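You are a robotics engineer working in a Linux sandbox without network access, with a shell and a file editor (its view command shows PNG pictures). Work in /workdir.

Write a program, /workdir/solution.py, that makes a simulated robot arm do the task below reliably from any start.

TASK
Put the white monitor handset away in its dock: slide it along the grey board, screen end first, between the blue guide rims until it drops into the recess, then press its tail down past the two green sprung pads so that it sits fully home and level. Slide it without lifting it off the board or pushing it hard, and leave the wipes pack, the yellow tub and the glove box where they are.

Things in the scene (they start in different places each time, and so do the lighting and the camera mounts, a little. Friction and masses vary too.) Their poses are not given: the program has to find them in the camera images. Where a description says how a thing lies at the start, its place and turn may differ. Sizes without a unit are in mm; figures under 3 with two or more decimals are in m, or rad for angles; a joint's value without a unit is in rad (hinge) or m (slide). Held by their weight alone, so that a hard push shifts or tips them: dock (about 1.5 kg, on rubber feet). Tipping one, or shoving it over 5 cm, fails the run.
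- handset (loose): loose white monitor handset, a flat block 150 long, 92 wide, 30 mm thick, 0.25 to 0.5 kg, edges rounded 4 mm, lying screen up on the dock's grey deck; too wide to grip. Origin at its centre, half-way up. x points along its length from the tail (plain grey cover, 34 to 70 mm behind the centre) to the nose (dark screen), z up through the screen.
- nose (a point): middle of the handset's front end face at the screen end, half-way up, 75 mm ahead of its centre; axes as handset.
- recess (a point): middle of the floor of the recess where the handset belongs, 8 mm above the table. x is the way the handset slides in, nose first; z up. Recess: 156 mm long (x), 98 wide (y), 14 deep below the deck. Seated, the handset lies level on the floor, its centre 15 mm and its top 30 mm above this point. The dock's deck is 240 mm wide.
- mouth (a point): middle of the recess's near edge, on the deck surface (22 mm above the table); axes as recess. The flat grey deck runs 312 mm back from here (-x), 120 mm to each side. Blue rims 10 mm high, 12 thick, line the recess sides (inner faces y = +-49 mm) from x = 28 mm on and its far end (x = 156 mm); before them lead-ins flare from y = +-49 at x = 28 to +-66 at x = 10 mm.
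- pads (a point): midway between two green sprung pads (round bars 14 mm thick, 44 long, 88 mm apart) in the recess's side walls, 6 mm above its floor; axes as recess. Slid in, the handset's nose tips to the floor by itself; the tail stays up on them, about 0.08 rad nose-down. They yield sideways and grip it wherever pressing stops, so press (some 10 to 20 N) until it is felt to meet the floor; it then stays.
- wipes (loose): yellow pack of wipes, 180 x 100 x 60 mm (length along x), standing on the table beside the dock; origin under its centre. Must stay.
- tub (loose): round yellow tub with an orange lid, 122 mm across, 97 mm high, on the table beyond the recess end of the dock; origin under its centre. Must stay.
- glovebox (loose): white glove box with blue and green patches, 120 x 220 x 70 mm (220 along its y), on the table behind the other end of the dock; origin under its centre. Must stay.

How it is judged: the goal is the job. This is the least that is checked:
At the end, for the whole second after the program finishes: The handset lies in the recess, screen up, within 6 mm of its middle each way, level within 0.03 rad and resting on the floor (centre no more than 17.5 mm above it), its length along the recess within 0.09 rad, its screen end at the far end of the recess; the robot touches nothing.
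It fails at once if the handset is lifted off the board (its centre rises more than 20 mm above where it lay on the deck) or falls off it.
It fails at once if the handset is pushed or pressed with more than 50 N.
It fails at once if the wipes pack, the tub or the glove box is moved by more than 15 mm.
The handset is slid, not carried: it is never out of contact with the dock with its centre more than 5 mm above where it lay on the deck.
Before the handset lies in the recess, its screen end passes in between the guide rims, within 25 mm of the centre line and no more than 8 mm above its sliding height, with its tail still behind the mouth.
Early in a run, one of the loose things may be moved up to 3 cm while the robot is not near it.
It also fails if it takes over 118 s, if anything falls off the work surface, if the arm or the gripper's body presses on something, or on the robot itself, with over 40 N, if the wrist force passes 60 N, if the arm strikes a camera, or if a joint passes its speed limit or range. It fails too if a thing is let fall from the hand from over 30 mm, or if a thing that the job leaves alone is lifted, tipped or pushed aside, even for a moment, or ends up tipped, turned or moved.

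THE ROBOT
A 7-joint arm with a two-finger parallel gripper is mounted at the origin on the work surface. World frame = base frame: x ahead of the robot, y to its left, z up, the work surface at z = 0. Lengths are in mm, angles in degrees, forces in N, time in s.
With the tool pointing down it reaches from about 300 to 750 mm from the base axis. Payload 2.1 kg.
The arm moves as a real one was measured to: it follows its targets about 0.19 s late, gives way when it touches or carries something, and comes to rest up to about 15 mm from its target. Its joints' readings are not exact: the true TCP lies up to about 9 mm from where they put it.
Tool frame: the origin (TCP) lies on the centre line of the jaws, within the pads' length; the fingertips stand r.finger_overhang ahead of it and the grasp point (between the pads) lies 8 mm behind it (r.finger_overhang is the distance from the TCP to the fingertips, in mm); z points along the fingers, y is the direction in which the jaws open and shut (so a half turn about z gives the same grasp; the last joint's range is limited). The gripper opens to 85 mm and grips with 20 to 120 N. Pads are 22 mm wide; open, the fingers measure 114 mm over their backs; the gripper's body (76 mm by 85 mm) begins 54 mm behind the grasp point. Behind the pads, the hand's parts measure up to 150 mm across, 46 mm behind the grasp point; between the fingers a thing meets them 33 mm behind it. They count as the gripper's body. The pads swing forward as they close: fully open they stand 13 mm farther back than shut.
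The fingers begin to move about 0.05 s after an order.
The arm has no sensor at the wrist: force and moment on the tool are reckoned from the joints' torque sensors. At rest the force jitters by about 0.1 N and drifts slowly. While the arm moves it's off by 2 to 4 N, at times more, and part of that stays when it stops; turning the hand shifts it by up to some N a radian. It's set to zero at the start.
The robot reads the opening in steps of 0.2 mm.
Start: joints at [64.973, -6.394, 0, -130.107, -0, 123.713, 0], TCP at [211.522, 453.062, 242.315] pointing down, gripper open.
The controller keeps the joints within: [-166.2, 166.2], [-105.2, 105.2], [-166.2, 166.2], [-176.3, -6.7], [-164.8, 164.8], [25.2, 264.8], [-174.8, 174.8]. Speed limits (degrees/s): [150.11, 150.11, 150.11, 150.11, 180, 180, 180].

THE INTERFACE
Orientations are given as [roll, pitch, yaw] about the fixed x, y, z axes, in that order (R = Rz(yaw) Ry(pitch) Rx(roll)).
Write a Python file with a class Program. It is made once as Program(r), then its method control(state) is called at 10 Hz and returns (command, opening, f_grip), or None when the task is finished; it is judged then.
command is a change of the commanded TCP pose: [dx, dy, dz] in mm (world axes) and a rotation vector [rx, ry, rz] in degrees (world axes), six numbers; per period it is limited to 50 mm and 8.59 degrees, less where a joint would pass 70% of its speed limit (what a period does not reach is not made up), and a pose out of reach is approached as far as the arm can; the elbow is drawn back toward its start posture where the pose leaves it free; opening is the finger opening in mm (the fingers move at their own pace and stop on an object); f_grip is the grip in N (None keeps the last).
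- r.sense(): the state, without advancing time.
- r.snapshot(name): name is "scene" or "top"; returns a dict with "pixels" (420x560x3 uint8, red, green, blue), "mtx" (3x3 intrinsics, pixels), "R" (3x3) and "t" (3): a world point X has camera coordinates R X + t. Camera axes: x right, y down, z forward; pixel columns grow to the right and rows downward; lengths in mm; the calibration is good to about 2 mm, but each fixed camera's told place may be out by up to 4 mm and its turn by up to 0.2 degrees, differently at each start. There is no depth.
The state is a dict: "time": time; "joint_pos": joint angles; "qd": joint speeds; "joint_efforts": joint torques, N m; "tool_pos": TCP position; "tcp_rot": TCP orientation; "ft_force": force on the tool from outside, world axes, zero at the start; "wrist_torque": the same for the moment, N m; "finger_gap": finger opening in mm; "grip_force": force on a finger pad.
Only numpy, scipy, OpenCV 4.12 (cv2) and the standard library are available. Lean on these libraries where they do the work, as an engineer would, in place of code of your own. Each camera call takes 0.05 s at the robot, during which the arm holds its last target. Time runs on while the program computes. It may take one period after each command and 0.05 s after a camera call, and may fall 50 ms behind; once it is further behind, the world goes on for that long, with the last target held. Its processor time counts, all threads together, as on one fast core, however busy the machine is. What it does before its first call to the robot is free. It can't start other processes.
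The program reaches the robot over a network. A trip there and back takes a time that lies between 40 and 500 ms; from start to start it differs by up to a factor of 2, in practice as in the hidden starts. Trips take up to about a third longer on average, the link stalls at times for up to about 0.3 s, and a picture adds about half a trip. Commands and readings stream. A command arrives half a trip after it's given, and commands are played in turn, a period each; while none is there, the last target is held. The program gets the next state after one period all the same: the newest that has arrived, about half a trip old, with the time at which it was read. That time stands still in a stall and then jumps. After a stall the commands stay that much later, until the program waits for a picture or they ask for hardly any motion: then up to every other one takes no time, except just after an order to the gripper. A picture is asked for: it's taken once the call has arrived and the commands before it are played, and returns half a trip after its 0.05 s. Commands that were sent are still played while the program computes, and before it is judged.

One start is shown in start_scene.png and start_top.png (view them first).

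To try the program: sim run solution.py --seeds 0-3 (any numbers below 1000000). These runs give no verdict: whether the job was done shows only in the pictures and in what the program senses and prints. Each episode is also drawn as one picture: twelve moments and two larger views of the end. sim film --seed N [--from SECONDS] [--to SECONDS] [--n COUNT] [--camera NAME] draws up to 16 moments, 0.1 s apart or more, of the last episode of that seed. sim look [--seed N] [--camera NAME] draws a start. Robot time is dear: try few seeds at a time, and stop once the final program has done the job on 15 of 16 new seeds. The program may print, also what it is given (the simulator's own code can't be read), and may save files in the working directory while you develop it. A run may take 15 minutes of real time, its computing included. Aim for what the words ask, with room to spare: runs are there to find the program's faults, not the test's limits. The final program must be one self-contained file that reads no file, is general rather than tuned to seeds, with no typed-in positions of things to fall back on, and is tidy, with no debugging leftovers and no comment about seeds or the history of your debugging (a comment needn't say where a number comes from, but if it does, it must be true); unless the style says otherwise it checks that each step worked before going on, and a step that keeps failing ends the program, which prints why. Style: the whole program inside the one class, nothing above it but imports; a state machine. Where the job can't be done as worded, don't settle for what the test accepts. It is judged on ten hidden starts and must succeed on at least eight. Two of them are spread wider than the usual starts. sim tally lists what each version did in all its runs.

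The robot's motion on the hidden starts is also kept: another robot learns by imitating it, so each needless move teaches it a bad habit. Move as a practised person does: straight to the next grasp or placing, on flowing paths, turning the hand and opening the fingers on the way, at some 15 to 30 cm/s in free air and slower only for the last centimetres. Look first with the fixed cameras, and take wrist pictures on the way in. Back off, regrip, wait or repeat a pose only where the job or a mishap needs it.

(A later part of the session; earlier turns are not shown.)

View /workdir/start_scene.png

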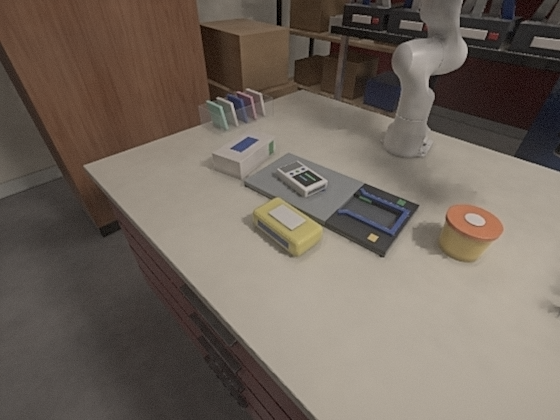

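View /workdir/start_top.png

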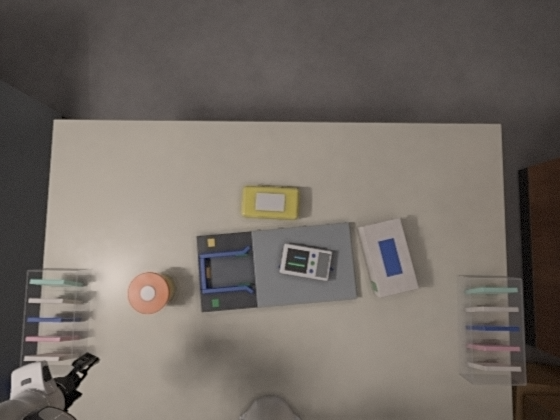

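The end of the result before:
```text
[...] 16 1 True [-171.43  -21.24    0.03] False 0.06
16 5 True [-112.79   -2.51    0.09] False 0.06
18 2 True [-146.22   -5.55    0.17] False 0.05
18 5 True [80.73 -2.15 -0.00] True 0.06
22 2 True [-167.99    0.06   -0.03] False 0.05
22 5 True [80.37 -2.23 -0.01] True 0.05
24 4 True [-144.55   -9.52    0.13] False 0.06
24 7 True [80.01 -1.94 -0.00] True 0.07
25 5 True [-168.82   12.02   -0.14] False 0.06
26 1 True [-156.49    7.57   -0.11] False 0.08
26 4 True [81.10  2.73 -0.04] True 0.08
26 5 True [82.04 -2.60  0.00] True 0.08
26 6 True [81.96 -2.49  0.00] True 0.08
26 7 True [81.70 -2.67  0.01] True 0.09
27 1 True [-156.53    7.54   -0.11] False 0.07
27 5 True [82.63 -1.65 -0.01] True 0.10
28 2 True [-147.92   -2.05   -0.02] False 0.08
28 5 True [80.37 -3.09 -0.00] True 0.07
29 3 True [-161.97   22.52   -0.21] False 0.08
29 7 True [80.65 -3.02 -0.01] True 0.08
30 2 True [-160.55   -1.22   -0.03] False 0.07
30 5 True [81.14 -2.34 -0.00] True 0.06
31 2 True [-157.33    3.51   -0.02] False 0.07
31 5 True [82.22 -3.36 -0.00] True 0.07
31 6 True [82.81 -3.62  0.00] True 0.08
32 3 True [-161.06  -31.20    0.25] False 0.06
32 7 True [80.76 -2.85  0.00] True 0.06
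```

```bash
cd /workdir; cat > dev/ends.py <<'E'
import cv2,numpy as np,sys,glob,os
rows=[]
for s in sys.argv[1:]:
    f=max(glob.glob(f'pics/film_*_{s}.png'),key=os.path.getmtime);im=cv2.imread(f)
    a,b=im[:225,:300],im[450:675,900:1200]
    d=cv2.resize(np.clip(cv2.absdiff(a,b).astype(int)*3,0,255).astype(np.uint8),(450,338))
    e=cv2.resize(im[675:,600:],(600,450))[112:,150:].copy();cv2.putText(e,s,(5,20),0,.7,(0,255,255),2)
    rows.append(np.vstack([e,d]))
cv2.imwrite('z1.png',np.hstack(rows))
E
sim run solution.py --seeds 300-303; python3 dev/ends.py 300 301 302 303
```

View /workdir/z1.png

```text
seed 300: ran (21.36 s, 0.42 s of it while the program computed)
  peaks (forces smoothed over 0.04 s; joint_speed as a share of its limit): {'wrist_N': 19.68, 'joint_speed': 0.32}
  printed:
    The handset is home and level.
seed 301: ran (19.47 s, 0.38 s of it while the program computed)
  peaks (forces smoothed over 0.04 s; joint_speed as a share of its limit): {'wrist_N': 19.83, 'joint_speed': 0.32}
  printed:
    The handset is home and level.
seed 302: ran (21.19 s, 0.28 s of it while the program computed)
  peaks (forces smoothed over 0.04 s; joint_speed as a share of its limit): {'wrist_N': 19.5, 'joint_speed': 0.35}
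  printed:
    The handset is home and level.
seed 303: ran (15.97 s, 0.17 s of it while the program computed)
  peaks (forces smoothed over 0.04 s; joint_speed as a share of its limit): {'wrist_N': 21.77, 'joint_speed': 0.38}
  printed:
    The handset is home and level.
seed 300 drawn, picture: /workdir/pics/film_49_300.png
seed 301 drawn, picture: /workdir/pics/film_49_301.png
seed 302 drawn, picture: /workdir/pics/film_49_302.png
seed 303 drawn, picture: /workdir/pics/film_49_303.png
4 run
```

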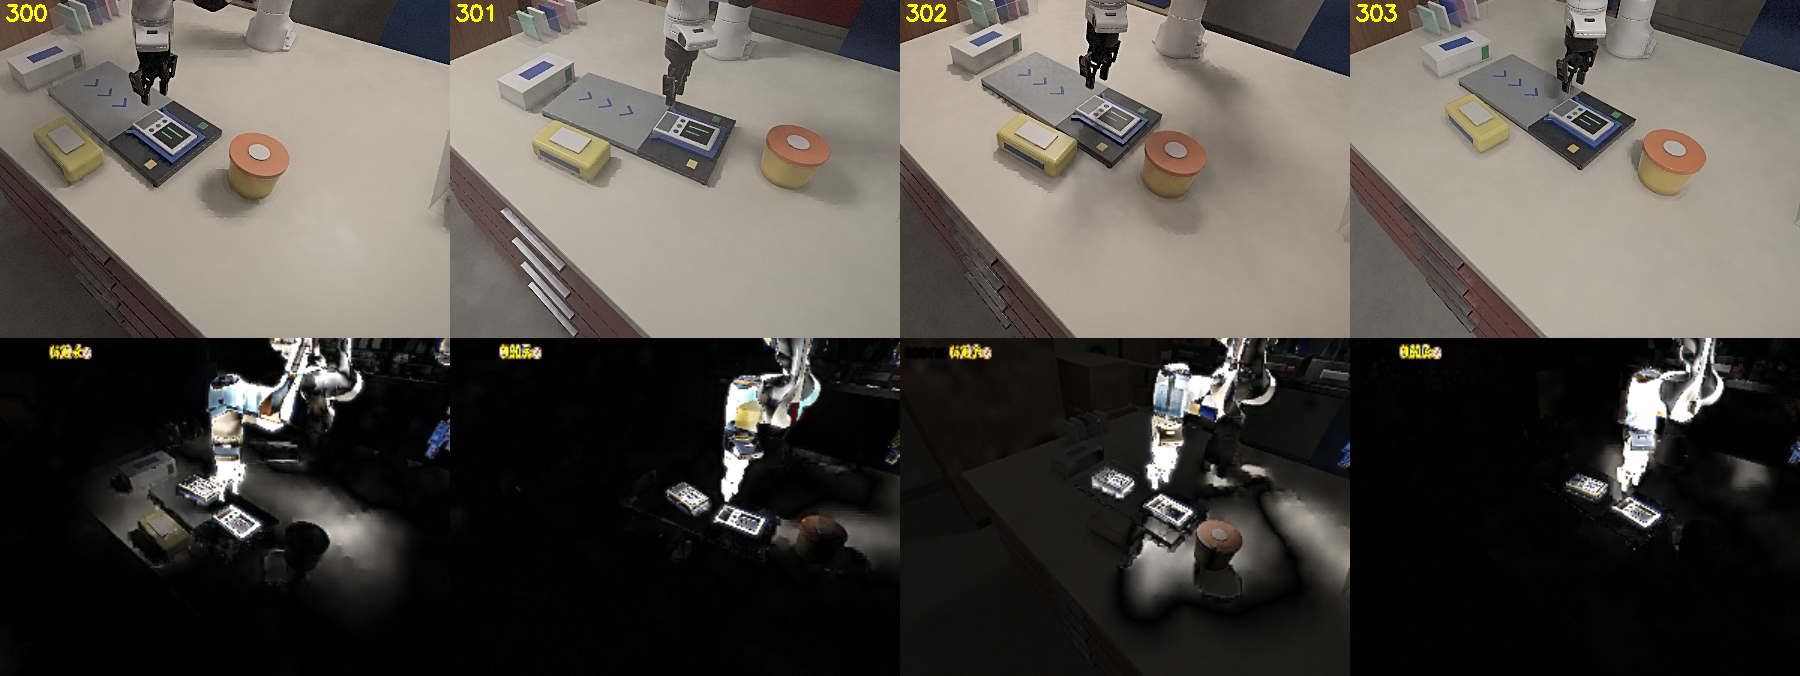

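```bash
cd /workdir; sim run solution.py --seeds 304-307 | grep -v drawn; python3 dev/ends.py 304 305 306 307
```

View /workdir/z1.png

```text
seed 304: ran (20.62 s, 0.41 s of it while the program computed)
  peaks (forces smoothed over 0.04 s; joint_speed as a share of its limit): {'wrist_N': 19.36, 'joint_speed': 0.26}
  printed:
    The handset is home and level.
seed 305: ran (18.97 s, 0.37 s of it while the program computed)
  peaks (forces smoothed over 0.04 s; joint_speed as a share of its limit): {'wrist_N': 22.03, 'joint_speed': 0.35}
  printed:
    The handset is home and level.
seed 306: ran (20.47 s, 0.26 s of it while the program computed)
  peaks (forces smoothed over 0.04 s; joint_speed as a share of its limit): {'wrist_N': 19.19, 'joint_speed': 0.27}
  printed:
    The handset is home and level.
seed 307: ran (20.38 s, 0.39 s of it while the program computed)
  peaks (forces smoothed over 0.04 s; joint_speed as a share of its limit): {'wrist_N': 20.13, 'joint_speed': 0.34}
  printed:
    The handset is home and level.
4 run
```

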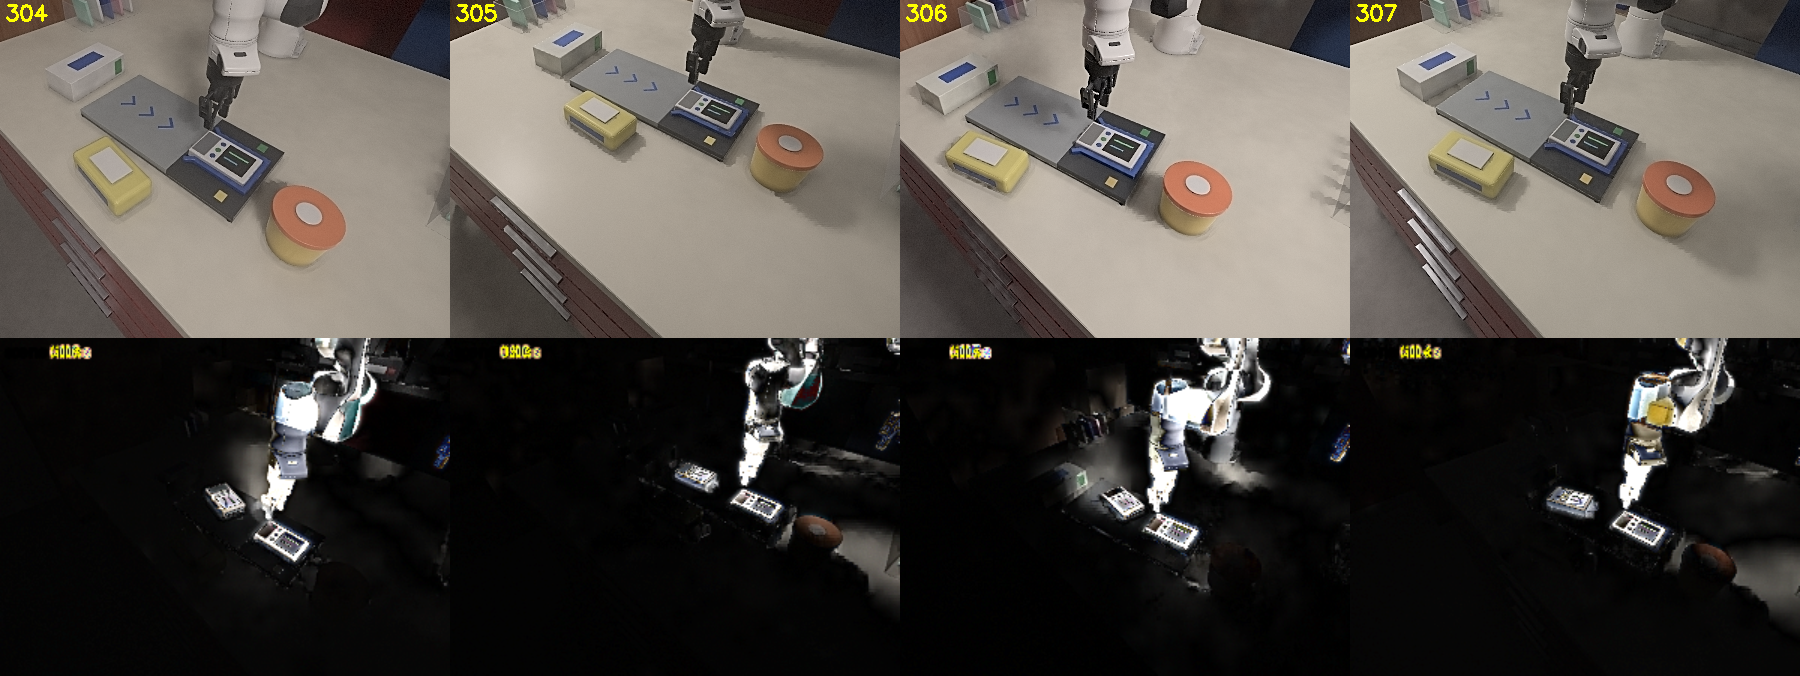

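```bash
cd /workdir; sim run solution.py --seeds 308-311 | grep -v drawn; python3 dev/ends.py 308 309 310 311
```

View /workdir/z1.png

```text
seed 308: ran (19.35 s, 0.37 s of it while the program computed)
  peaks (forces smoothed over 0.04 s; joint_speed as a share of its limit): {'wrist_N': 21.71, 'joint_speed': 0.37}
  printed:
    The handset is home and level.
seed 309: ran (20.63 s, 0.4 s of it while the program computed)
  peaks (forces smoothed over 0.04 s; joint_speed as a share of its limit): {'wrist_N': 18.73, 'joint_speed': 0.29}
  printed:
    The handset is home and level.
seed 310: ran (20.66 s, 0.43 s of it while the program computed)
  peaks (forces smoothed over 0.04 s; joint_speed as a share of its limit): {'wrist_N': 20.75, 'joint_speed': 0.4}
  printed:
    The handset is home and level.
seed 311: ran (20.69 s, 0.4 s of it while the program computed)
  peaks (forces smoothed over 0.04 s; joint_speed as a share of its limit): {'wrist_N': 20.4, 'joint_speed': 0.27}
  printed:
    The handset is home and level.
4 run
```

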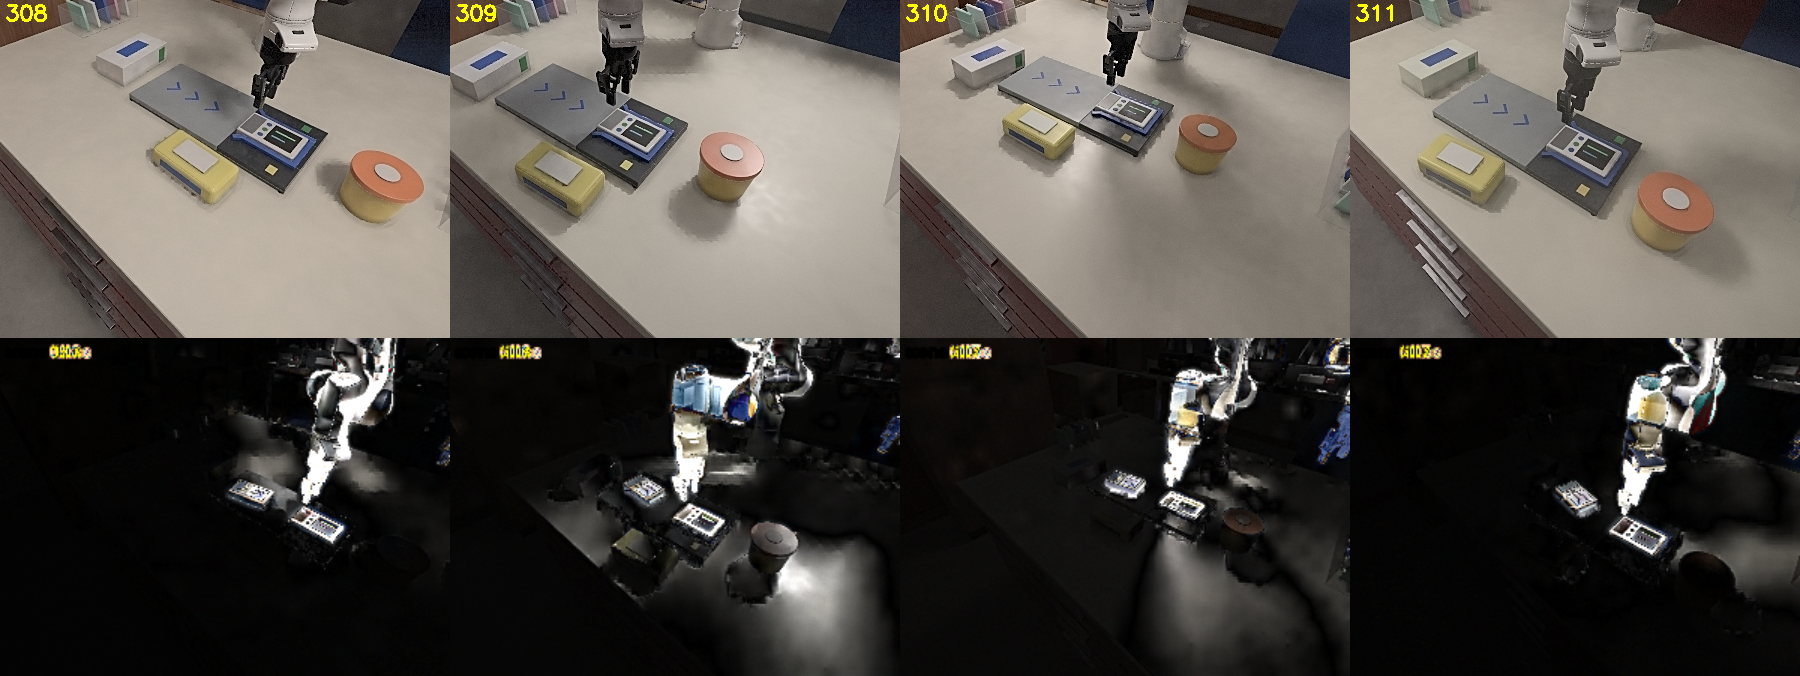

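```bash
cd /workdir; sim run solution.py --seeds 312-315 | grep -v drawn; python3 dev/ends.py 312 313 314 315; sim tally | tail -40; sed -n 1,75p solution.py
```

View /workdir/z1.png

```text
seed 312: ran (16.37 s, 0.38 s of it while the program computed)
  peaks (forces smoothed over 0.04 s; joint_speed as a share of its limit): {'wrist_N': 20.63, 'joint_speed': 0.33}
  printed:
    The handset is home and level.
seed 313: ran (15.99 s, 0.23 s of it while the program computed)
  peaks (forces smoothed over 0.04 s; joint_speed as a share of its limit): {'wrist_N': 22.09, 'joint_speed': 0.39}
  printed:
    The handset is home and level.
seed 314: ran (21.72 s, 0.47 s of it while the program computed)
  peaks (forces smoothed over 0.04 s; joint_speed as a share of its limit): {'wrist_N': 19.32, 'joint_speed': 0.27}
  printed:
    The handset is home and level.
seed 315: ran (19.24 s, 0.43 s of it while the program computed)
  peaks (forces smoothed over 0.04 s; joint_speed as a share of its limit): {'wrist_N': 19.8, 'joint_speed': 0.32}
  printed:
    The handset is home and level.
4 run
versions 1-5: 10 runs
version 6, dev/traced.py: 3 runs, on seeds 0,2-3; peak wrist force 22 N, highest fall 0 mm, largest shift of a thing to be left alone 0 mm
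version 7, dev/snag.py: 1 runs, on seeds 3; peak wrist force 22 N, highest fall 0 mm, largest shift of a thing to be left alone 0 mm
version 8, dev/flip.py: 1 runs, on seeds 49; peak wrist force 23 N, highest fall 0 mm, largest shift of a thing to be left alone 0 mm
version 9, dev/traced.py: 6 runs, on seeds 100-105; peak wrist force 21 N, highest fall 0 mm, largest shift of a thing to be left alone 0 mm
version 10, dev/traced.py: 6 runs, on seeds 3,100-103,105; peak wrist force 26 N, highest fall 0 mm, largest shift of a thing to be left alone 0 mm
version 11, dev/inj.py: 1 runs, on seeds 104; peak wrist force 20 N, highest fall 0 mm, largest shift of a thing to be left alone 0 mm
version 12, dev/wide.py: 2 runs, on seeds 9,13; peak wrist force 21 N, highest fall 0 mm, largest shift of a thing to be left alone 0 mm
version 13, solution.py: 8 runs, on seeds 200-207; peak wrist force 27 N, highest fall 0 mm, largest shift of a thing to be left alone 0 mm
version 14, dev/traced.py: 1 runs, on seeds 200; peak wrist force 27 N, highest fall 0 mm, largest shift of a thing to be left alone 0 mm
version 15, dev/traced.py: 3 runs, on seeds 8,31,200; peak wrist force 21 N, highest fall 0 mm, largest shift of a thing to be left alone 0 mm
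version 16, dev/traced.py: 3 runs, on seeds 11,50,55; peak wrist force 23 N, highest fall 0 mm, largest shift of a thing to be left alone 0 mm
version 17, solution.py as it stands: 16 runs, on seeds 300-315; peak wrist force 22 N, highest fall 0 mm, largest shift of a thing to be left alone 0 mm
from collections import deque

import cv2
import numpy as np
from scipy.interpolate import BPoly
from scipy.linalg import orth
from scipy.ndimage import map_coordinates
from scipy.optimize import least_squares
from scipy.spatial.transform import Rotation
from scipy.special import ndtr


class Program:
    """Slides the handset into its dock and presses it home.

    States: look > approach > [touch > align] > enter > insert > press > check > done.
    A handset too far off the centre line to be steered in from behind is first drawn onto the line
    with two fingertips on its top. It is then pushed in from behind, aimed by picture, since a
    corner that meets a lead-in can catch there. After a mishap, check looks again and picks up from there.

    Plane poses are (x, y, yaw) in mm and rad. The dock's frame has its origin at the mouth.
    A waypoint is the TCP's (x, y, z, yaw) followed by the force expected on the fingertips.
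    """

    # Looks of the things: rectangles (x0, x1, y0, y1, grey level) in their own frames.
    DECK = (-312, 0, -120, 120, 115)
    SQUARES = ((118, 142, -107, -83, 150), (118, 142, 83, 107, 100))
    DOCK_PATCHES = (DECK, (0, 176, -120, 120, 58), (0, 156, -49, 49, 72),
                    (28, 168, 49, 61, 82), (28, 168, -61, -49, 82), (156, 168, -49, 49, 82)) + SQUARES
    HANDSET_PATCHES = ((-75, 75, -46, 46, 165), (-6, 62, -34, 34, 52), (-70, -34, -37, 37, 97),
                       (2, 54, 9, 15, 140), (2, 38, -12.5, -7.5, 120),
                       (-26, -14, -30, -18, 65), (-26, -14, -6, 6, 85), (-26, -14, 18, 30, 65))
    GREEN_MARKS = ((2, 54, 9, 15, 120), (2, 38, -12.5, -7.5, 40),      # on the handset, with their greenness
                   (-26, -14, -30, -18, -15), (-26, -14, -6, 6, 80), (-26, -14, 18, 30, -15))
    # Picture channels from red, green and blue: grey level, greenness, and a grey in which the green and
    # yellow marks are brightened. Glare washes out the grey level but leaves the colours.
    CHANNELS = np.array([[0.3, 0.59, 0.11], [-1.5, 3.0, -1.5], [0.3, 2.09, -1.39]])
    SEARCH_AREA, SEARCH_REACH = (550, 0, np.pi / 2), 360   # the table ahead of the robot
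    GOOD_FIT = 0.5                                   # least score at which a thing counts as seen

    DECK_Z, SLIDING_Z, SEATED_Z = 22.0, 52.0, 38.0   # the deck; the handset's top on it and in the recess
    MARK_RISE = 0.5                                  # of the screen and buttons above the handset's top
    NOSE, HALF_WIDTH = 75.0, 46.0                    # from the handset's centre
    STAGE_X, HOME_X = (-160.0, -148.0), 79.0         # range for its centre when lined up; its place pushed in
    THROAT_X = 27.0                                  # where the lead-ins meet the rims
    AIM_X, CLOSE_X, LAST_X, PAST_X = -28.0, 4.0, 20.0, 42.0   # places of the nose at which it may be looked at
    HOLD_X, COVER_X, TAIL_X = -28.0, -46.0, -86.0    # TCP along the handset to draw, press and push it
    RUN_UP, HOVER = 21.0, 22.0                       # gaps left behind the tail and above the handset
    BACK_OFF = 14.0                                  # drawn back from the tail before rising
    PUSH_DEPTH = 16.0                                # fingertips below the handset's top when pushing
    OPENING, TIP_SETBACK = 52.0, 4.0                 # the fingertips stand back as the jaws open

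    HOLD_FORCE, HOLD_DRAG, PUSH_DRAG = 15.0, 5.0, 1.0   # load on the handset; its friction with and without
    HOLD_JAM, BUMP, PUSH_JAM = 14.0, 8.0, 4.0        # forces that mean a jam, or a knock on the way
    FIRST_PRESS, SECOND_PRESS, MAX_PRESS = 19.0, 26.0, 32.0
    PERIOD, MAX_TRIES, TIME_LIMIT = 0.1, 4, 105.0

    # The arm, in m, rad, N and N m: links (a, d, alpha), and how it gives way to loads and its own friction.
    LINKS = ((0, 0.333, 0), (0, 0, -np.pi / 2), (0, 0.316, np.pi / 2), (0.0825, 0, np.pi / 2),
             (-0.0825, 0.384, -np.pi / 2), (0, 0, np.pi / 2), (0.088, 0, np.pi / 2))
    WRIST_TO_TCP = 0.2694
    JOINT_STIFFNESS = np.diag([40, 30, 50, 25, 35, 25, 10])
    TOOL_STIFFNESS = np.diag([400, 400, 400, 15, 15, 15])
    JOINT_FRICTION = np.array([0.45, 0.9, 0.6, 0.85, 0.5, 0.85, 0.25])
    SAG = np.array([0, 0, -2.3])
    TO_MM_DEG = np.array([1000.0] * 3 + [180 / np.pi] * 3)
    TRIM_LIMIT = np.array([20.0, 20.0, 20.0, 3.0, 3.0, 4.0])

    def __init__(self, r):
        self.r = r
        self.dock_outline = self.outline((-336, 200, -144, 144), 8, grey=(145, self.DOCK_PATCHES))
        self.handset_outline = self.outline((-80, 80, -52, 52), 4, grey=(110, self.HANDSET_PATCHES))
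        self.screen_outline = self.outline((-30, 75, -45, 45), 3, grey=(110, self.HANDSET_PATCHES),
                                           green=(0, self.GREEN_MARKS))
        # Two offset copies of the table beside the dock let that edge fix its turn but not its place.
```

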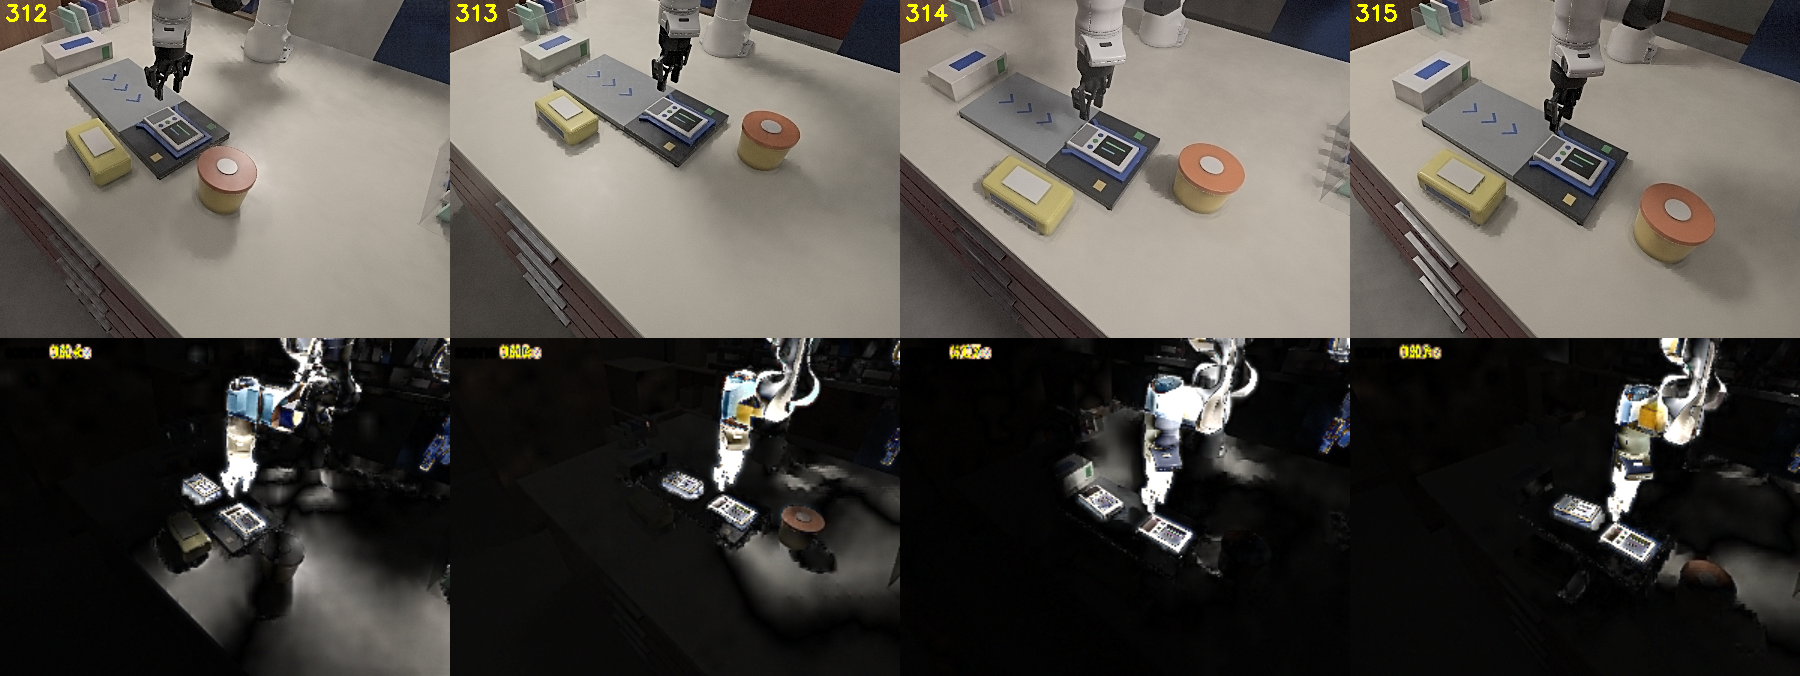

